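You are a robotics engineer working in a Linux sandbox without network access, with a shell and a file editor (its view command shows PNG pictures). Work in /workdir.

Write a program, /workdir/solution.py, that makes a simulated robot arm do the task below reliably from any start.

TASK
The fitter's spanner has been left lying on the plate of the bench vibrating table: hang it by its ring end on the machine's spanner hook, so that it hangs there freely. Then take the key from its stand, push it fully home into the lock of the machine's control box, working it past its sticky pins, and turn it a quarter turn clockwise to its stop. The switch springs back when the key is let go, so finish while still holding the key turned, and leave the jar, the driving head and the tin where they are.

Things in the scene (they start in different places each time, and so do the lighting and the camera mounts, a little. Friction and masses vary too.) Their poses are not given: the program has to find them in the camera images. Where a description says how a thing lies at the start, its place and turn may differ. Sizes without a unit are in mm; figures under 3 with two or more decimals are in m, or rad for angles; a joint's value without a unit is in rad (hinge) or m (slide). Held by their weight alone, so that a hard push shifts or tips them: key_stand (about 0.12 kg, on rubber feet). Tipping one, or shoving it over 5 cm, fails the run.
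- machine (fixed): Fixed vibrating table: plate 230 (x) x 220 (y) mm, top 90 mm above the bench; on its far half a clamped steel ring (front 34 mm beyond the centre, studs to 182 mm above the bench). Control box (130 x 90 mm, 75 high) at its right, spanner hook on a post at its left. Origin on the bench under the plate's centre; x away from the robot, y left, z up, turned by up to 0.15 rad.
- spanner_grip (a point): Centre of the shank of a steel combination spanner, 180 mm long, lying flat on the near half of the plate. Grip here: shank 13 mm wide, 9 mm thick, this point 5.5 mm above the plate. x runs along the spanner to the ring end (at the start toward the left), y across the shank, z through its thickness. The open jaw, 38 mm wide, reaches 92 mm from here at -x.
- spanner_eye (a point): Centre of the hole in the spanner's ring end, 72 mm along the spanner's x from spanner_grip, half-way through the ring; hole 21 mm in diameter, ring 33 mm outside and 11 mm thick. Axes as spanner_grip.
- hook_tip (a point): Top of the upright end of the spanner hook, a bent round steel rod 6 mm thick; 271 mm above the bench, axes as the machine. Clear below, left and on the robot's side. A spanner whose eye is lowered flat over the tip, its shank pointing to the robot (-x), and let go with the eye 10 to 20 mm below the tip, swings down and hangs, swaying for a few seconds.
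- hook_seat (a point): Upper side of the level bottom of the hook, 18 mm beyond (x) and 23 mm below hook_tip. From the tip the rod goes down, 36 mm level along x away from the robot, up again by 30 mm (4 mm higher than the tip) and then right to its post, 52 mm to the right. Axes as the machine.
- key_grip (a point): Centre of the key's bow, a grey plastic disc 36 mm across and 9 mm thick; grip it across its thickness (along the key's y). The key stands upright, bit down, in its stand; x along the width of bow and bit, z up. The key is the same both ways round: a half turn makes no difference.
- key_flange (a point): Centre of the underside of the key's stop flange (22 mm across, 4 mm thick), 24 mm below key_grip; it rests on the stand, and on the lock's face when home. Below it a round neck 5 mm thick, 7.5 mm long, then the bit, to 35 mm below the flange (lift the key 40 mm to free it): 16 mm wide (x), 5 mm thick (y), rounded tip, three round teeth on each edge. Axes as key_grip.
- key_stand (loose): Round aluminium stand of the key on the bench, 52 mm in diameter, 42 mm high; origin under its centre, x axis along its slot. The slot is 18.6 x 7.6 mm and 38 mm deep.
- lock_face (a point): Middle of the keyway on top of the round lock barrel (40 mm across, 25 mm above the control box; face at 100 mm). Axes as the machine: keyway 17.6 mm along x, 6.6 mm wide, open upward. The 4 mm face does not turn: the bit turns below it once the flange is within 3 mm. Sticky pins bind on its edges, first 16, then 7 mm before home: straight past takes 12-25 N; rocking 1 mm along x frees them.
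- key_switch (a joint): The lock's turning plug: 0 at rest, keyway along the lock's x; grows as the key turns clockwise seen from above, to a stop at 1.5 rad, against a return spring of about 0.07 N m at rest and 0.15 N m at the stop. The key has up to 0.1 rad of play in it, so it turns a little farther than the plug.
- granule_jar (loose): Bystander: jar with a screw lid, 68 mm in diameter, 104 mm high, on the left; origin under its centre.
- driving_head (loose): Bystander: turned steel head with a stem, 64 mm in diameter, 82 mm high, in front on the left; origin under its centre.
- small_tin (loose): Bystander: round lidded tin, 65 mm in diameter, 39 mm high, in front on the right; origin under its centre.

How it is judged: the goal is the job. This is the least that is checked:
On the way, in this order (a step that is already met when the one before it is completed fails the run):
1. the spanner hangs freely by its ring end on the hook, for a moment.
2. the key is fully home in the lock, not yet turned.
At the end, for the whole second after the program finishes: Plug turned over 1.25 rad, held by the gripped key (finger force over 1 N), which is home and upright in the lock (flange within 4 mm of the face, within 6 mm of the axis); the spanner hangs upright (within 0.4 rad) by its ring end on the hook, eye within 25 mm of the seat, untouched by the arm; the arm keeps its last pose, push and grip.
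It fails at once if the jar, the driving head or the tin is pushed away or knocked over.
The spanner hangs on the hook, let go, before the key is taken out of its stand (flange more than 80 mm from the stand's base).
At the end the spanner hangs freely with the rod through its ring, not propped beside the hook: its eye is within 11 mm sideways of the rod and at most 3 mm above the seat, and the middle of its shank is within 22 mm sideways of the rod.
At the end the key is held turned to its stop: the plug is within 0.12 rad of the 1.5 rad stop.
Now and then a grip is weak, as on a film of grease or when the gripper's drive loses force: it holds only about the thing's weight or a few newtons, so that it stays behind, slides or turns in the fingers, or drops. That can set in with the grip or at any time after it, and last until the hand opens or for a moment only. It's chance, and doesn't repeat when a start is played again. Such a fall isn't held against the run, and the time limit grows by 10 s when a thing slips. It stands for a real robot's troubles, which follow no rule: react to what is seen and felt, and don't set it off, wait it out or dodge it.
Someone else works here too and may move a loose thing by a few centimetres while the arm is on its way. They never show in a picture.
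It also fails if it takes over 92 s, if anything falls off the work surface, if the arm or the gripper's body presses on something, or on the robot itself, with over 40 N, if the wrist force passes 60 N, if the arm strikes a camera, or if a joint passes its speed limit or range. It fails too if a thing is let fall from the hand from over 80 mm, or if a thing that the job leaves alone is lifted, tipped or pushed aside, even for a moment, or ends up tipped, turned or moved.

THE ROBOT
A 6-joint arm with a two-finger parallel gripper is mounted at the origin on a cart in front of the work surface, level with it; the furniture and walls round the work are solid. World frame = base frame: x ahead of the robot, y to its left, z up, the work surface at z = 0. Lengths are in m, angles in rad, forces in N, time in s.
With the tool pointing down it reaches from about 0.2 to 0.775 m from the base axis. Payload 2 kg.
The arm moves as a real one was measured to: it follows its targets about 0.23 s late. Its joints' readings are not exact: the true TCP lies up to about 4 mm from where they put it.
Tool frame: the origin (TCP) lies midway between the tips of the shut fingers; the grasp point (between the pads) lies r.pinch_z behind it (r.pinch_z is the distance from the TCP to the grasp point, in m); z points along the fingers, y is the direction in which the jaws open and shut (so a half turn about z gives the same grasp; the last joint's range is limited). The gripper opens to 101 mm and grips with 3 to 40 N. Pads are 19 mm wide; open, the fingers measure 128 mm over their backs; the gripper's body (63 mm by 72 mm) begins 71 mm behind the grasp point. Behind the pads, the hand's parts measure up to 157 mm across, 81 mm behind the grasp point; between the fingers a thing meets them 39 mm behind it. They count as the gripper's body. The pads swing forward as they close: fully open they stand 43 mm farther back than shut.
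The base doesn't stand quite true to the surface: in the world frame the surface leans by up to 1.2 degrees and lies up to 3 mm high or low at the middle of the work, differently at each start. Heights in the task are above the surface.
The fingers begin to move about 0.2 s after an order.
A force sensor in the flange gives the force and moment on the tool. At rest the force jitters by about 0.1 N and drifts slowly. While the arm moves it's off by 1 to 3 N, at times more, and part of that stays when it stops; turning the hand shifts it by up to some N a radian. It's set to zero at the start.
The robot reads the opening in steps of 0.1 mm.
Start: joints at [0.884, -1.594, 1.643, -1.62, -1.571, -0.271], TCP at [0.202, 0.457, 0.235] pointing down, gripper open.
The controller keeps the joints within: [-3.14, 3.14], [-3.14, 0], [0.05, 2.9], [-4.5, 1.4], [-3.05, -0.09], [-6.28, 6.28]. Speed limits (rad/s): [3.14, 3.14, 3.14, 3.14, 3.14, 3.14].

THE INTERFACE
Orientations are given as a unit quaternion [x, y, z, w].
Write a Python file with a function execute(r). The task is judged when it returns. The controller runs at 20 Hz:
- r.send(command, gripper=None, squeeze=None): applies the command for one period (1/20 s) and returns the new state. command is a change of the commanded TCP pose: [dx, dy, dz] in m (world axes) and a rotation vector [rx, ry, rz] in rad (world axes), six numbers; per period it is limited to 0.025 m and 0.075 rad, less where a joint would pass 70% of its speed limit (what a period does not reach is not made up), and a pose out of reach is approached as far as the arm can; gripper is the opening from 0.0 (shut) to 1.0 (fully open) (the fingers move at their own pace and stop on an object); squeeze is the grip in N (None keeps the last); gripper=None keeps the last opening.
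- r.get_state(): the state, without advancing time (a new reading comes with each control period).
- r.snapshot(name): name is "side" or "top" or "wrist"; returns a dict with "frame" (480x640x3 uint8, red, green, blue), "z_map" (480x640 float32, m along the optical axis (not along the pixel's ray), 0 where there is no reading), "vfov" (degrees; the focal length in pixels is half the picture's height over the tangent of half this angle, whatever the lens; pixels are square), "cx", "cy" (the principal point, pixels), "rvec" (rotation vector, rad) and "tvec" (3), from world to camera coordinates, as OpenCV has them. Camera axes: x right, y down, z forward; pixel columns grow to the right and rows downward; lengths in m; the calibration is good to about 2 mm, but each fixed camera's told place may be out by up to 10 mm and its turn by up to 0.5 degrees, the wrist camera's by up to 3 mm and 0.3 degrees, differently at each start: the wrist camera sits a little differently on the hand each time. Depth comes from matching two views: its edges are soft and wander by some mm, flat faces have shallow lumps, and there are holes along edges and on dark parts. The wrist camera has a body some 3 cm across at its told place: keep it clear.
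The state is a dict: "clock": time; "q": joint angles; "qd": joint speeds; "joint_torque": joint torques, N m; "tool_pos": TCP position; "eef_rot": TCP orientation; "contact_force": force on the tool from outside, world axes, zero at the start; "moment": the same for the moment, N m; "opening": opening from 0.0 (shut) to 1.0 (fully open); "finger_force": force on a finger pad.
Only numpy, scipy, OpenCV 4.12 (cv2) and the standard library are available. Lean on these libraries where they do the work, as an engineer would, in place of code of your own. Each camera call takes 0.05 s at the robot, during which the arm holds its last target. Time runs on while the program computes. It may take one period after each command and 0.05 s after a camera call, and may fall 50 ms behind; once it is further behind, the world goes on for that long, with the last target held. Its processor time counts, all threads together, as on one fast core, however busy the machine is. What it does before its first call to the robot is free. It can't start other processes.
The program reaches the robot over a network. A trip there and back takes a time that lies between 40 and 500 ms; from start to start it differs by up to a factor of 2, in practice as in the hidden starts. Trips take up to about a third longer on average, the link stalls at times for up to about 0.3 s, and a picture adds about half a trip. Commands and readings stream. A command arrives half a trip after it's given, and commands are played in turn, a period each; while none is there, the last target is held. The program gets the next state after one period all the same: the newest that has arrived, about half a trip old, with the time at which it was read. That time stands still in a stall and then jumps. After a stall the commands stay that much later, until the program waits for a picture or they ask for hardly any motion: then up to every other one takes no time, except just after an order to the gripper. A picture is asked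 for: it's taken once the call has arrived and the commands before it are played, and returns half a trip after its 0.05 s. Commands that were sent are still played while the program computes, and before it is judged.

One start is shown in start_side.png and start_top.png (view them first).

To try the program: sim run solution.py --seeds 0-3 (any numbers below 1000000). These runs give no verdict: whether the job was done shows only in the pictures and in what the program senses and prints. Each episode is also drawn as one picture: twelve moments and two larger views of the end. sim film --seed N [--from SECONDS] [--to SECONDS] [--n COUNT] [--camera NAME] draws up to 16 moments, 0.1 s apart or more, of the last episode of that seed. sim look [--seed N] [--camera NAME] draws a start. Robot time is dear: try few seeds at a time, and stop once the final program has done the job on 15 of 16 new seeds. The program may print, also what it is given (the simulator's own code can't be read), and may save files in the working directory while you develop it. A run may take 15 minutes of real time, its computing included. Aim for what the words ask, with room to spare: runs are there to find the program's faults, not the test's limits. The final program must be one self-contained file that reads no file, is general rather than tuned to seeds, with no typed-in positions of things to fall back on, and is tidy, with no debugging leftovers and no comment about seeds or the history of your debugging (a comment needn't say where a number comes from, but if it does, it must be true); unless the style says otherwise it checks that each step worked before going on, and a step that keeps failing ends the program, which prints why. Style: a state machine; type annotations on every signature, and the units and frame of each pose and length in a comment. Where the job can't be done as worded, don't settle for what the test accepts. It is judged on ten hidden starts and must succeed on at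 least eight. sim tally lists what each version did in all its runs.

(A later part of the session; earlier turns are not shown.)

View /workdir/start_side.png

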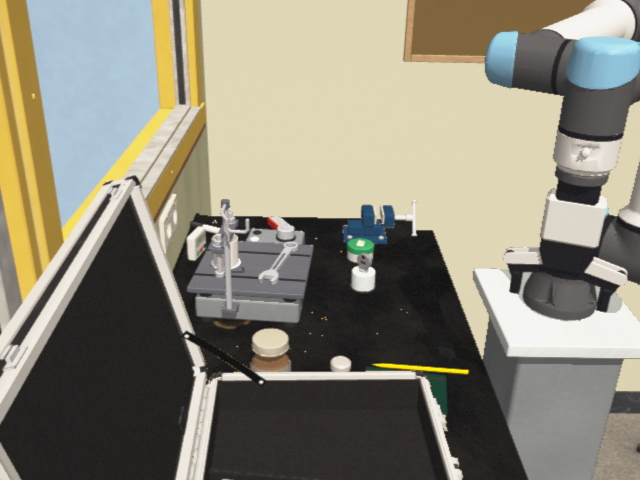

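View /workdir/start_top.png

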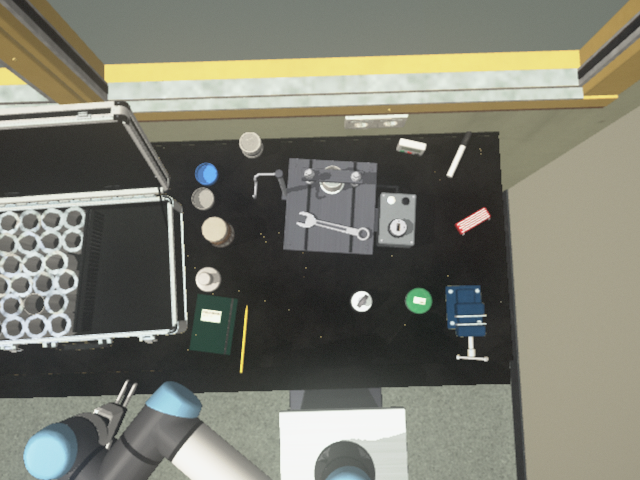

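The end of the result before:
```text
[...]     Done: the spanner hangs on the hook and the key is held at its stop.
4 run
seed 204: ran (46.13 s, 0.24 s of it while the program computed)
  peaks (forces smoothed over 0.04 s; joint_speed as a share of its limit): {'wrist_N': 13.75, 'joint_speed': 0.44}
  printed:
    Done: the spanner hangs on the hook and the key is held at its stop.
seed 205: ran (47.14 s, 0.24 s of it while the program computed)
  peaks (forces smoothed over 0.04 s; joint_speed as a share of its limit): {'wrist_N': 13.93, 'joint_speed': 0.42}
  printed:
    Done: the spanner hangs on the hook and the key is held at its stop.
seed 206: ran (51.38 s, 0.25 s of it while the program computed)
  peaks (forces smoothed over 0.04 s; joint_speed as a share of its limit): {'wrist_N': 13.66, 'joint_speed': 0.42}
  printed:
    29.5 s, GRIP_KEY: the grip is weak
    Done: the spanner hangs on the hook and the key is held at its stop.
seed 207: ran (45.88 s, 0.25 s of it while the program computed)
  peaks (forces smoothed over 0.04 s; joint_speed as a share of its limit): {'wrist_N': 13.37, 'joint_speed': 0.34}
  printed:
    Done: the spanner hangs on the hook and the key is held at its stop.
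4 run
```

```bash
cd /workdir; sim run solution.py --seeds 208-211 | grep -v drawn; sim run solution.py --seeds 212-215 | grep -v drawn; python3 -c "
import cv2,numpy as np,glob
ims=[]
for s in range(200,216):
    a=cv2.imread(sorted(glob.glob(f'pics/film_*_{s}.png'))[-1])
    side=cv2.resize(a[450+85:450+185,900+75:900+215],(322,230),interpolation=cv2.INTER_CUBIC)
    wr=cv2.resize(a[675+130:675+330,160:380],(158,230))
    top=cv2.resize(a[675+110:675+330,600+160:600+460],(314,230),interpolation=cv2.INTER_CUBIC)
    wr=cv2.resize(a[675+130:675+330,195:345],(166,230))
    t=np.vstack([np.hstack([side,wr[:,:158]]),np.hstack([top,np.zeros((230,166,3),np.uint8)])]); cv2.putText(t,str(s),(340,350),0,1.2,(0,255,255),2); ims.append(t)
cv2.imwrite('m.png',np.clip(np.vstack([np.hstack(ims[i:i+4]) for i in range(0,16,4)])*1.4,0,255).astype(np.uint8))"
```

View /workdir/m.png

```text
seed 208: ran (53.99 s, 0.24 s of it while the program computed)
  peaks (forces smoothed over 0.04 s; joint_speed as a share of its limit): {'wrist_N': 17.55, 'joint_speed': 0.42}
  printed:
    14.4 s, GRIP_SPANNER: the grip is weak
    Done: the spanner hangs on the hook and the key is held at its stop.
seed 209: ran (48.44 s, 0.23 s of it while the program computed)
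  peaks (forces smoothed over 0.04 s; joint_speed as a share of its limit): {'wrist_N': 17.87, 'joint_speed': 0.44}
  printed:
    Done: the spanner hangs on the hook and the key is held at its stop.
seed 210: ran (46.68 s, 0.23 s of it while the program computed)
  peaks (forces smoothed over 0.04 s; joint_speed as a share of its limit): {'wrist_N': 13.76, 'joint_speed': 0.42}
  printed:
    Done: the spanner hangs on the hook and the key is held at its stop.
seed 211: ran (57.61 s, 0.24 s of it while the program computed)
  peaks (forces smoothed over 0.04 s; joint_speed as a share of its limit): {'wrist_N': 19.86, 'joint_speed': 0.42}
  printed:
    12.7 s, GRIP_SPANNER: the grip is weak
    45.5 s, PUSH_HOME: the key has slipped in the fingers
    Done: the spanner hangs on the hook and the key is held at its stop.
4 run
seed 212: ran (49.83 s, 0.52 s of it while the program computed)
  peaks (forces smoothed over 0.04 s; joint_speed as a share of its limit): {'wrist_N': 15.0, 'joint_speed': 0.41}
  printed:
    Done: the spanner hangs on the hook and the key is held at its stop.
seed 213: ran (53.18 s, 0.25 s of it while the program computed)
  peaks (forces smoothed over 0.04 s; joint_speed as a share of its limit): {'wrist_N': 14.18, 'joint_speed': 0.43}
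  printed:
    12.3 s, GRIP_SPANNER: the grip is weak
    31.9 s, GRIP_KEY: the grip is weak
    Done: the spanner hangs on the hook and the key is held at its stop.
seed 214: ran (47.45 s, 0.24 s of it while the program computed)
  peaks (forces smoothed over 0.04 s; joint_speed as a share of its limit): {'wrist_N': 15.0, 'joint_speed': 0.42}
  printed:
    Done: the spanner hangs on the hook and the key is held at its stop.
seed 215: ran (53.63 s, 0.24 s of it while the program computed)
  peaks (forces smoothed over 0.04 s; joint_speed as a share of its limit): {'wrist_N': 15.62, 'joint_speed': 0.4}
  printed:
    41.5 s, PUSH_HOME: the key has slipped in the fingers
    Done: the spanner hangs on the hook and the key is held at its stop.
4 run
```

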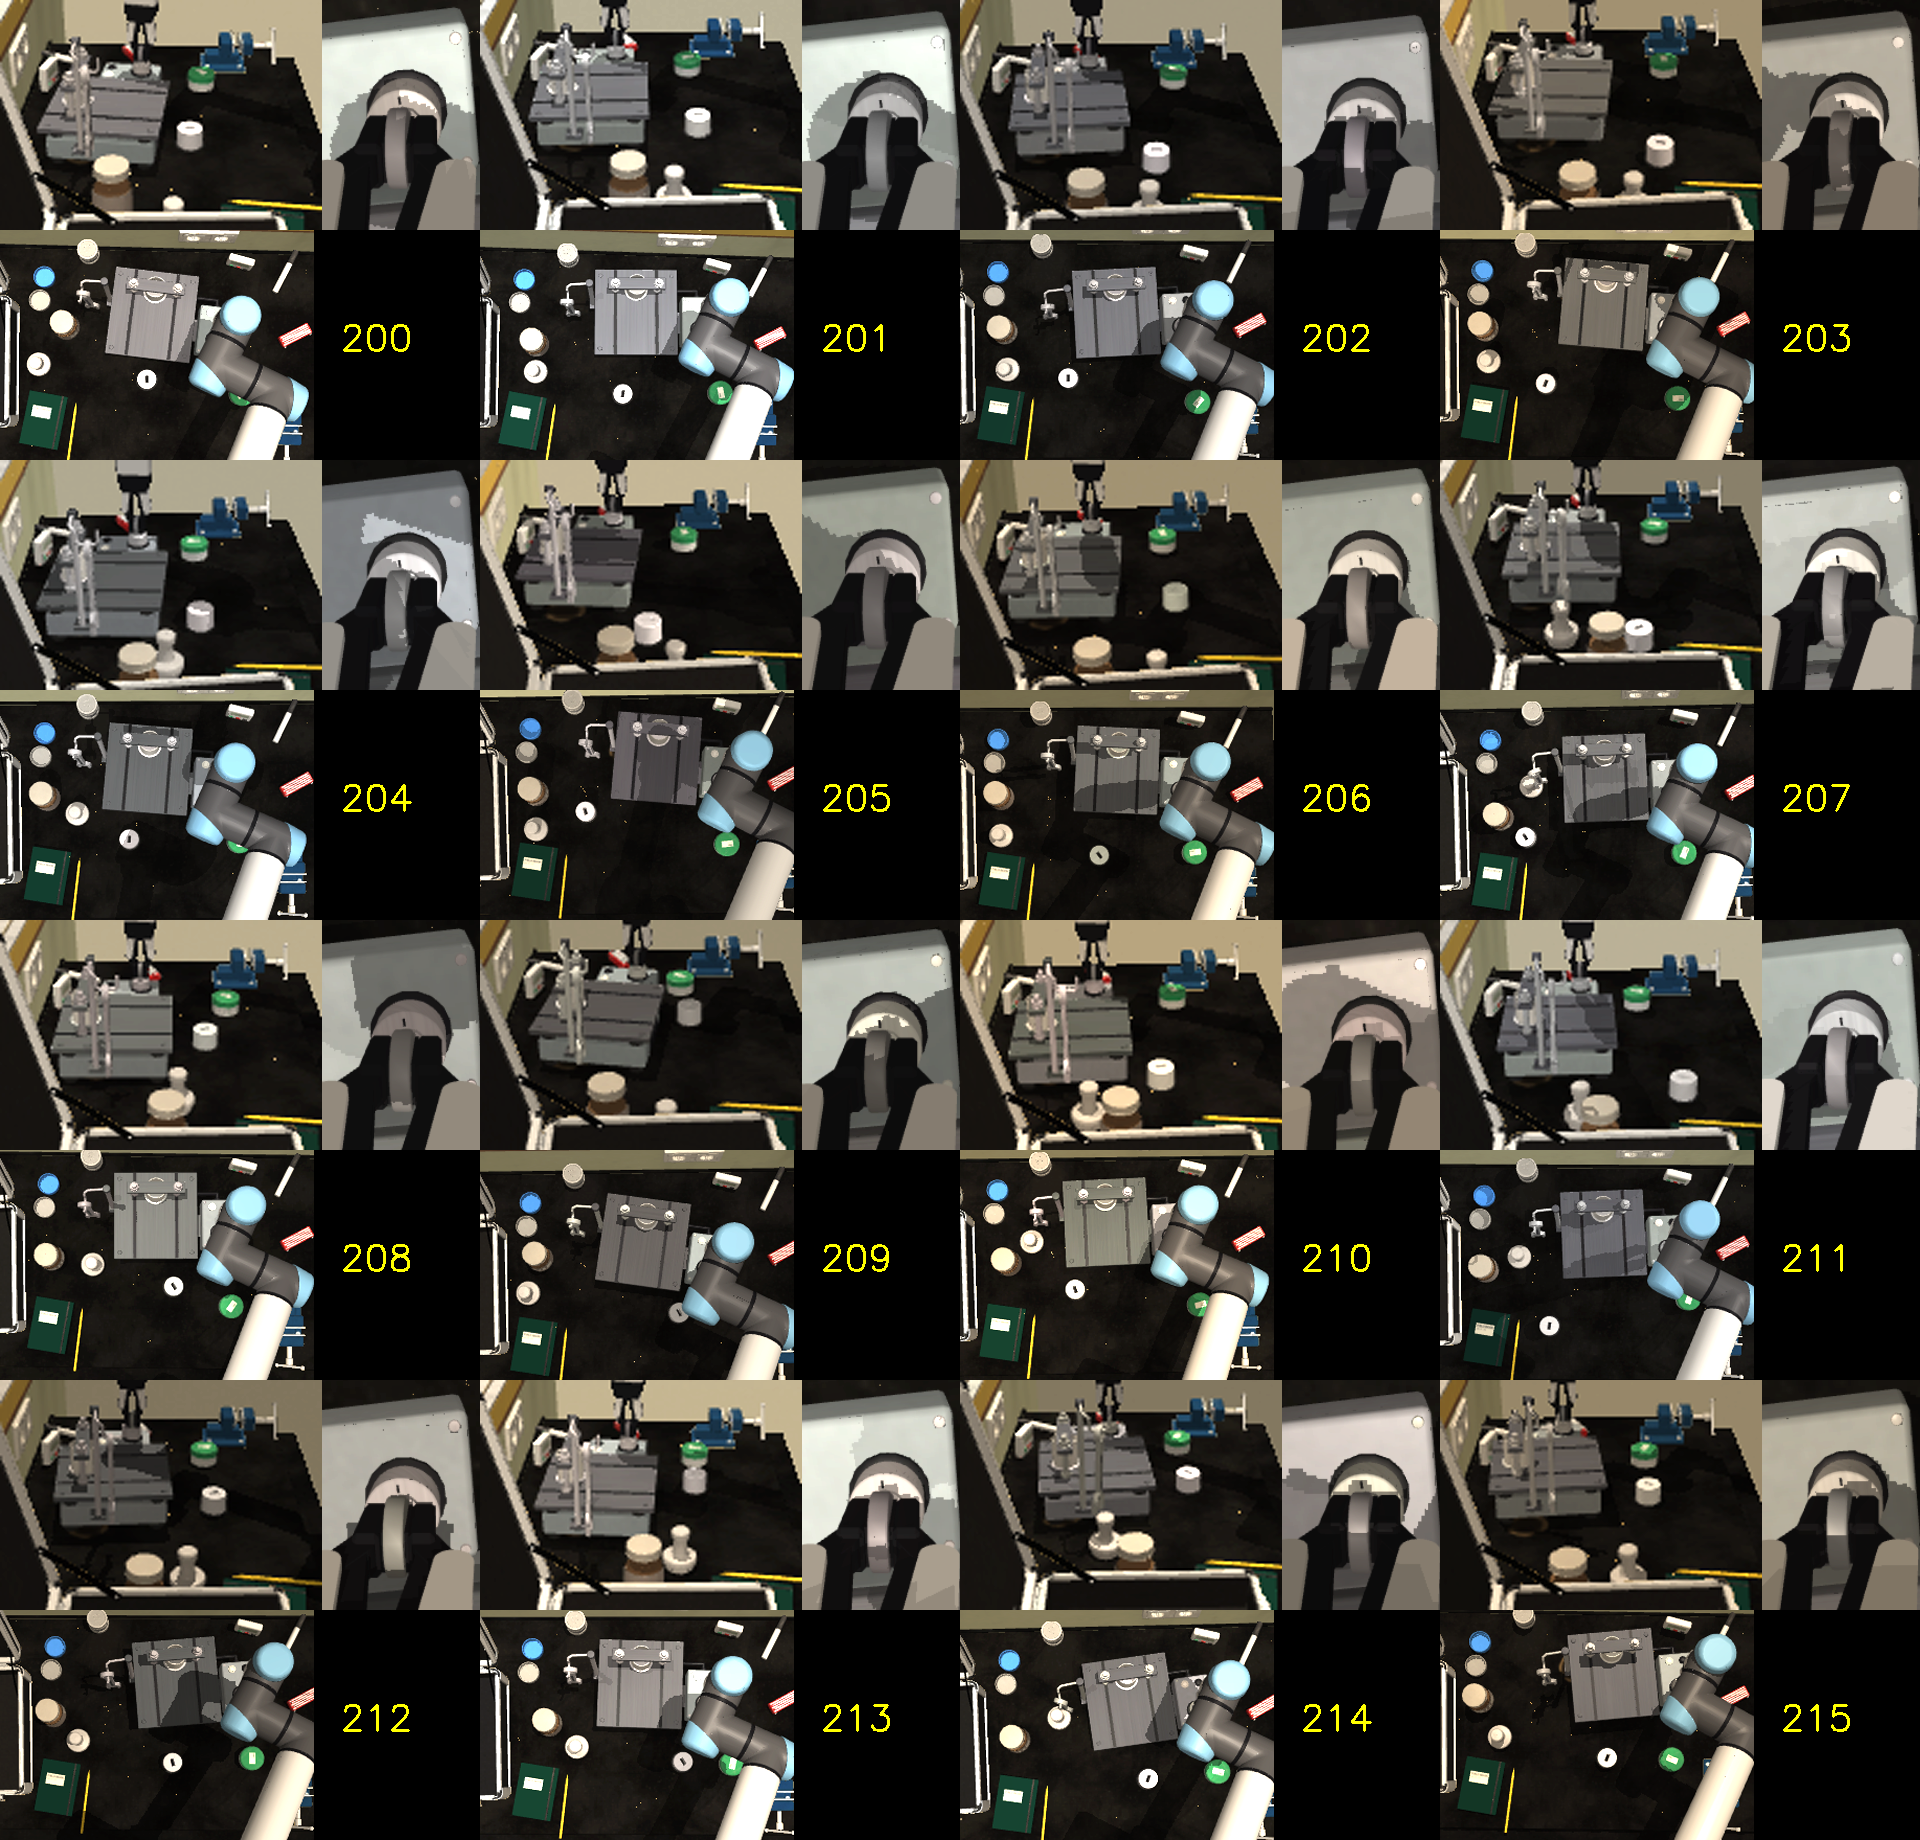

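```bash
cd /workdir; for s in 207 214; do sim film --seed $s --from 0 --to 45 --n 2 --camera top; done; sim film --seed 207 --from 19.5 --to 22.5 --n 16 --camera side; sim tally | tail -15; python3 -c "
import cv2,numpy as np,glob,os
r=[]
for s in (207,214):
    f=sorted(glob.glob(f'pics/part_*_{s}.png'),key=os.path.getmtime)[0]; a=cv2.imread(f); print(f,a.shape); r.append(a)
b=cv2.imread(sorted(glob.glob('pics/part_*_207.png'),key=os.path.getmtime)[-1])
w=max(x.shape[1] for x in r+[b])
cv2.imwrite('m.png',cv2.resize(np.vstack([np.pad(x,((0,0),(0,w-x.shape[1]),(0,0))) for x in r+[b]]),None,fx=1.4,fy=1.4))"
```

View /workdir/m.png

```text
picture: /workdir/pics/part_5_207.png
picture: /workdir/pics/part_6_214.png
picture: /workdir/pics/part_7_207.png
versions 1-1: 1 runs
version 2, dev/cap1.py: 1 runs, on seeds 0; peak wrist force 1 N, highest fall 0 mm, largest shift of a thing to be left alone 0 mm
version 3, dev/exp1.py: 1 runs, on seeds 0; peak wrist force 33 N, highest fall 20 mm, largest shift of a thing to be left alone 0 mm
version 4, dev/wrap.py: 3 runs, on seeds 1-3; peak wrist force 24 N, highest fall 22 mm, largest shift of a thing to be left alone 0 mm
version 5, dev/f_keydrop.py: 1 runs, on seeds 4; peak wrist force 14 N, highest fall 60 mm, largest shift of a thing to be left alone 1 mm
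version 6, dev/f_spdrop.py: 1 runs, on seeds 5; peak wrist force 14 N, highest fall 205 mm, largest shift of a thing to be left alone 0 mm
version 7, dev/f_weakturn.py: 1 runs, on seeds 6; peak wrist force 16 N, highest fall 24 mm, largest shift of a thing to be left alone 0 mm
version 8, dev/f_keydrop2.py: 8 runs, on seeds 7-8,12-13; peak wrist force 54 N, highest fall 82 mm, largest shift of a thing to be left alone 10 mm
version 9, dev/f_offset.py: 2 runs, on seeds 9; peak wrist force 17 N, highest fall 249 mm, largest shift of a thing to be left alone 0 mm
version 10, dev/f_keydrop3.py: 2 runs, on seeds 10,14; peak wrist force 28 N, highest fall 109 mm, largest shift of a thing to be left alone 0 mm
version 11, dev/f_post.py: 1 runs, on seeds 11; peak wrist force 13 N, highest fall 19 mm, largest shift of a thing to be left alone 0 mm
version 12, solution.py: 4 runs, on seeds 100-103; peak wrist force 20 N, highest fall 23 mm, largest shift of a thing to be left alone 0 mm
version 13, solution.py as it stands: 16 runs, on seeds 200-215; peak wrist force 20 N, highest fall 22 mm, largest shift of a thing to be left alone 8 mm
pics/part_5_207.png (450, 1200, 3)
pics/part_6_214.png (450, 1200, 3)
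```

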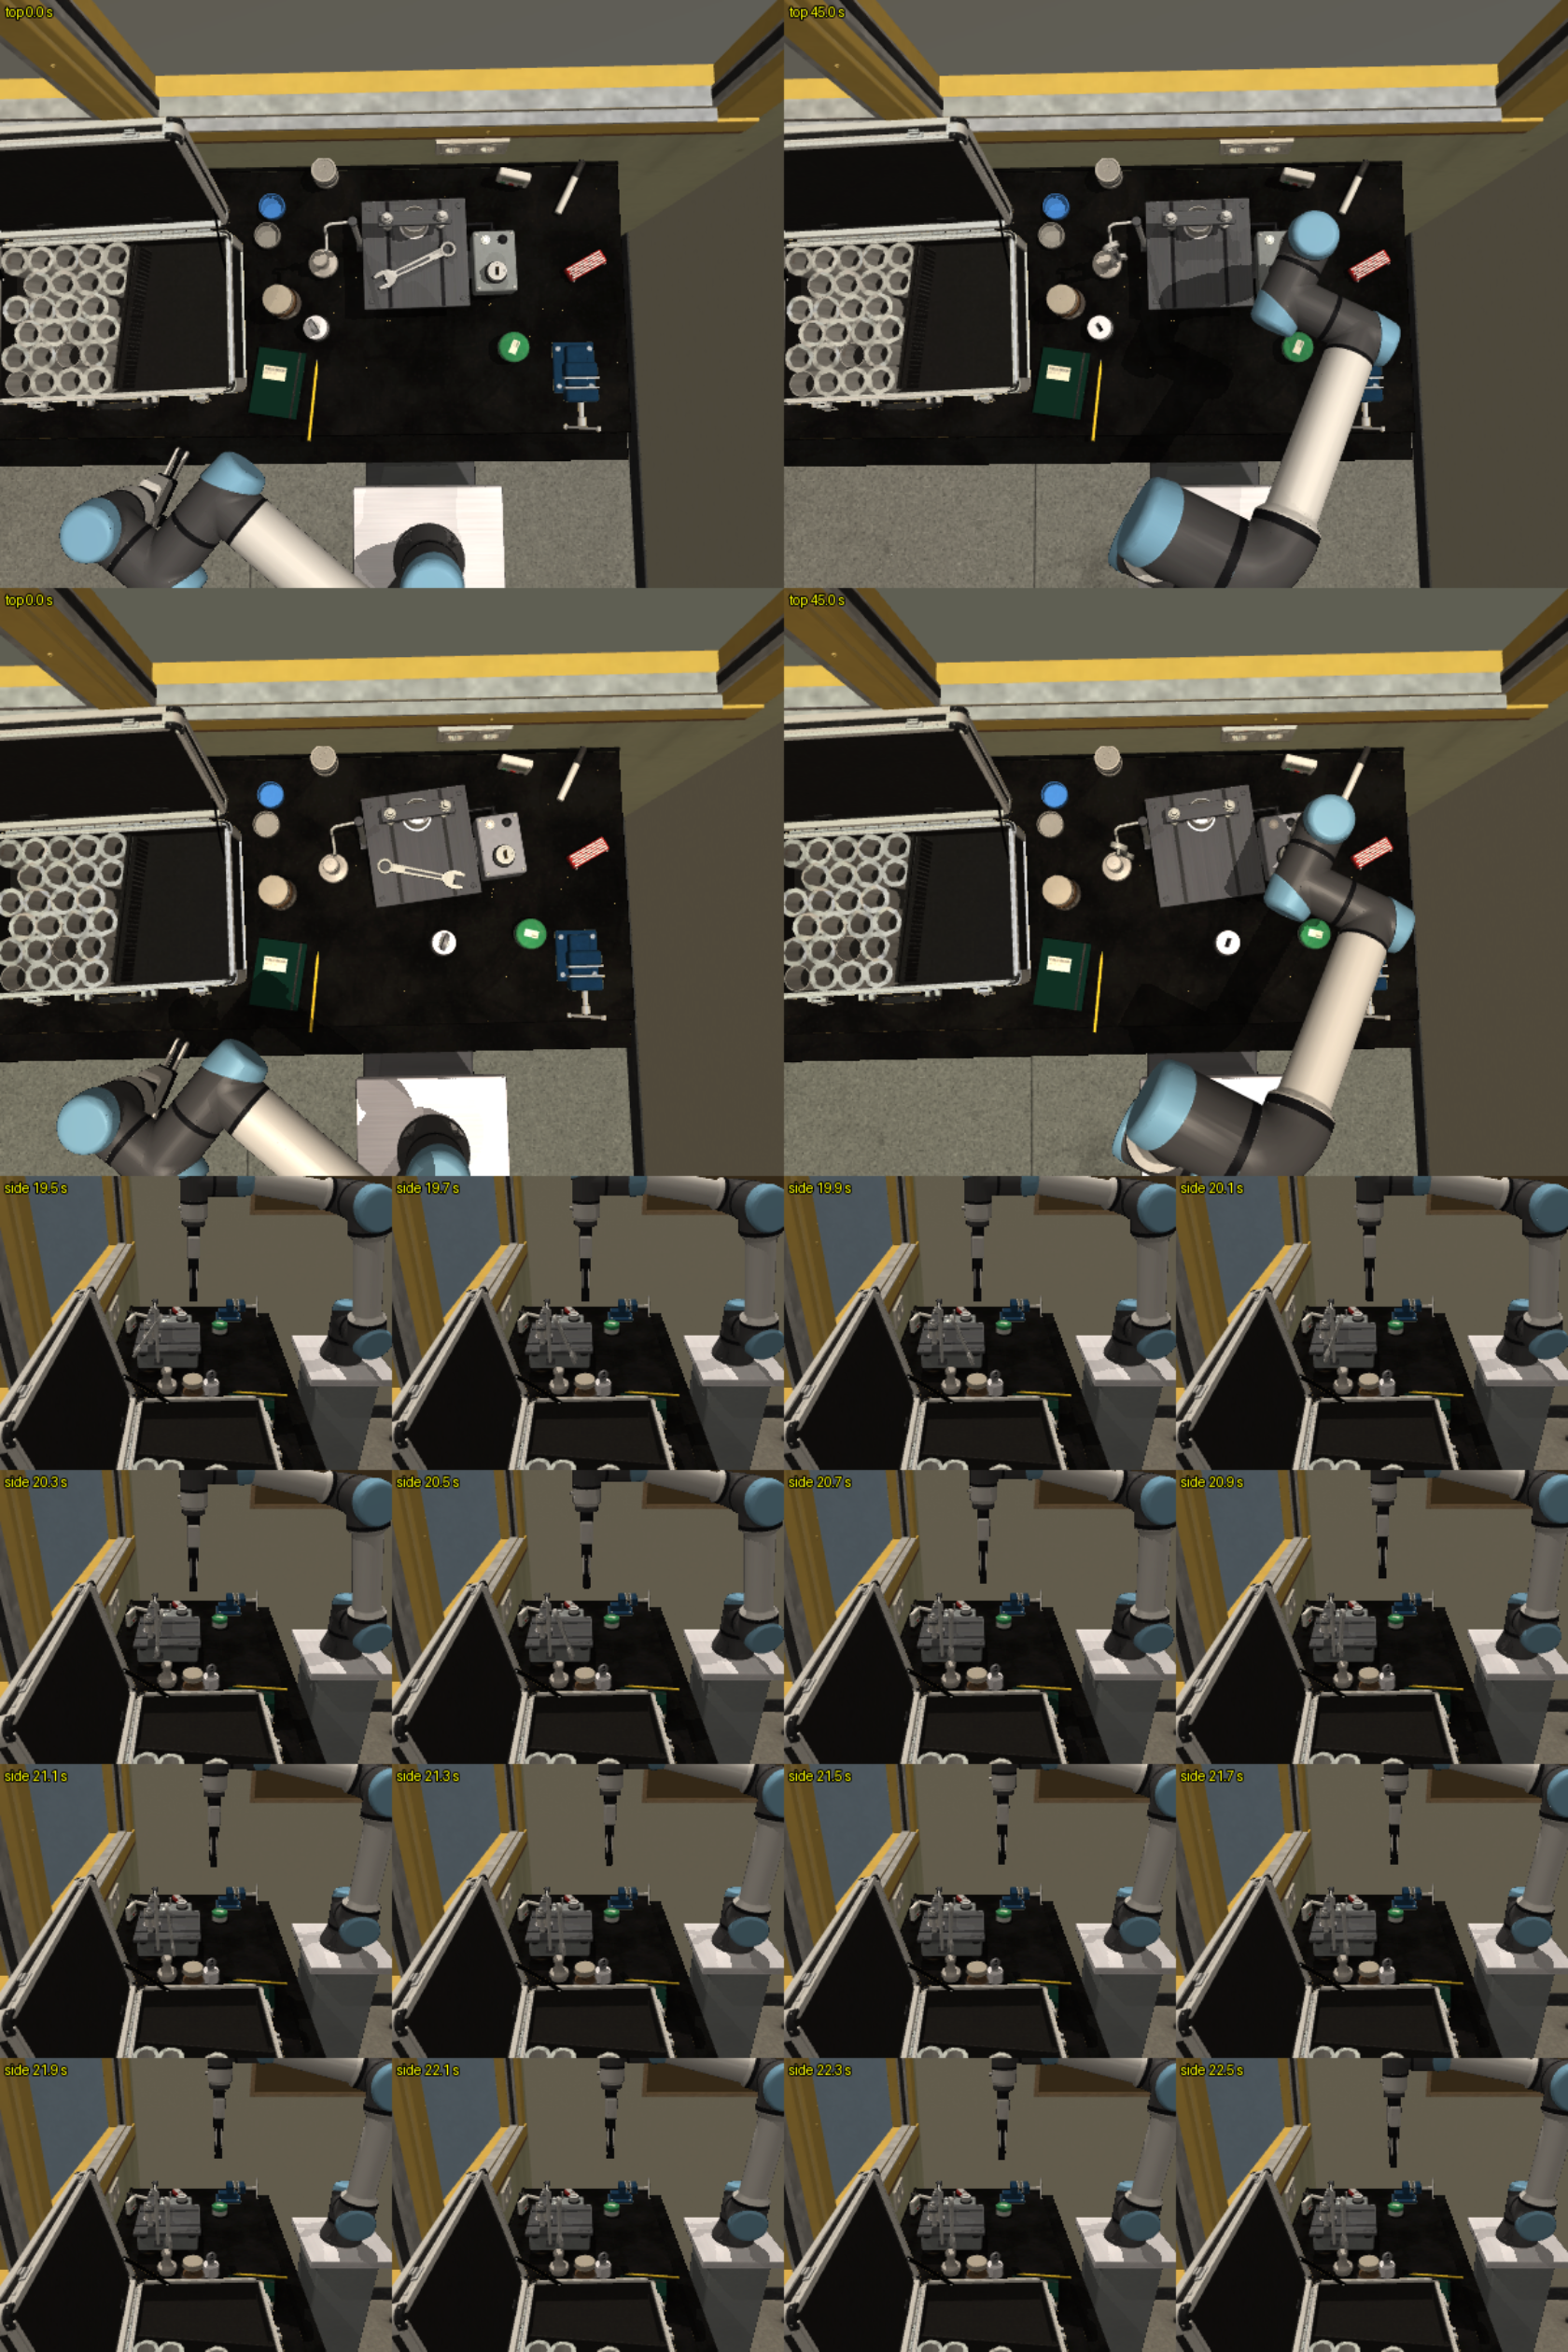

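```bash
cd /workdir; for s in $(seq 200 215); do sim film --seed $s --from 0 --to 45 --n 2 --camera top >/dev/null; done; python3 -c "
import cv2,numpy as np,glob,os
ims=[]
for s in range(200,216):
    a=cv2.imread(sorted(glob.glob(f'pics/part_*_{s}.png'),key=os.path.getmtime)[-1],0)
    A,B=a[120:330,170:460],a[120:330,770:1060]
    t=cv2.resize(np.dstack([B,B,A]),(480,348),interpolation=cv2.INTER_CUBIC); cv2.putText(t,str(s),(200,340),0,.8,(0,255,255),2); ims.append(t)
cv2.imwrite('m.png',np.clip(np.vstack([np.hstack(ims[i:i+4]) for i in range(0,16,4)])*1.3,0,255).astype(np.uint8))"
```

View /workdir/m.png

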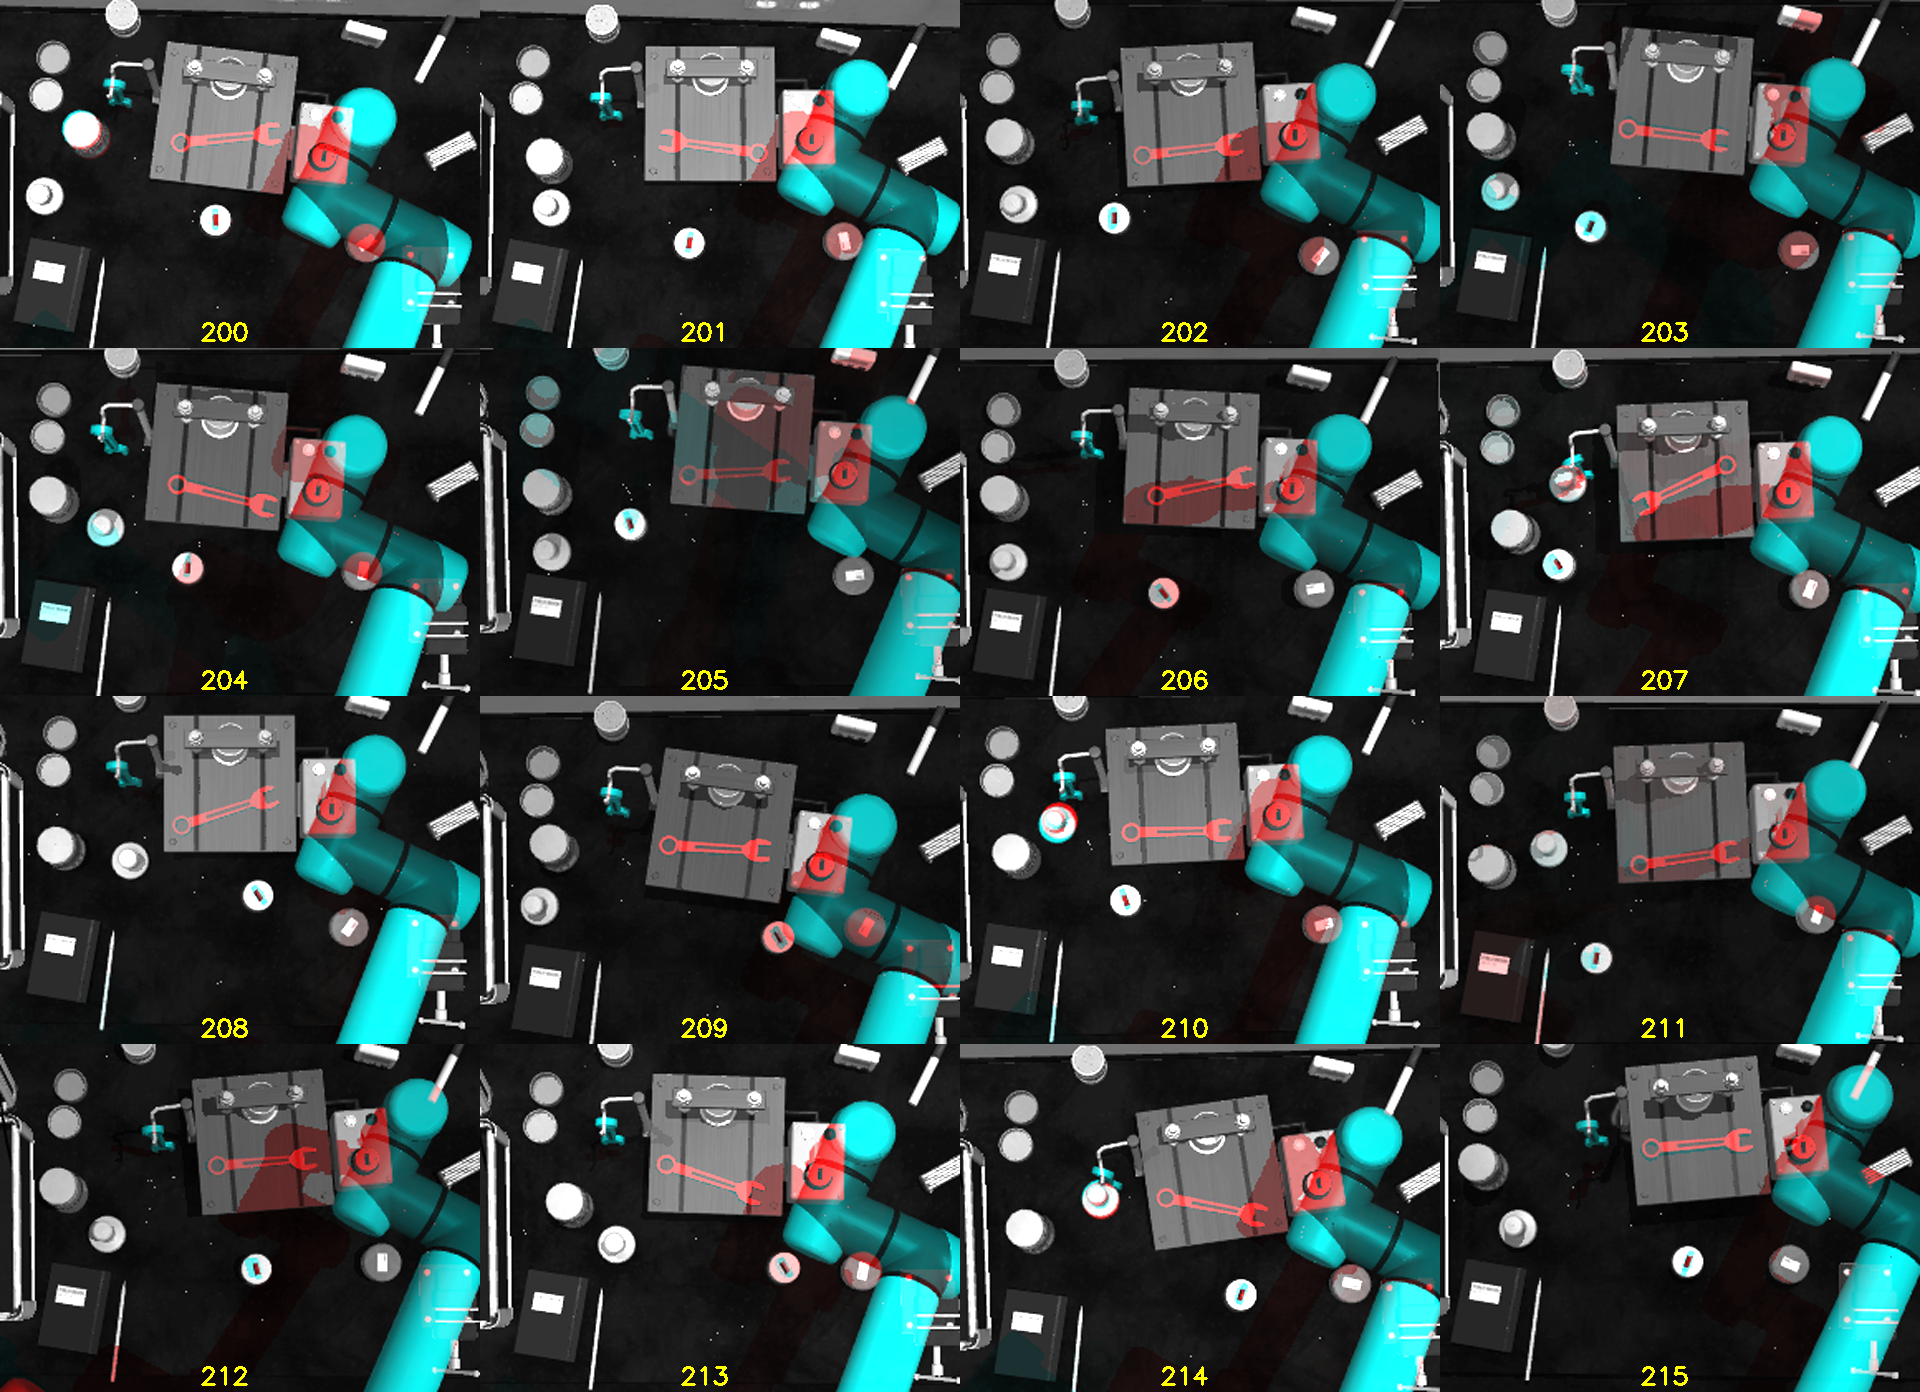

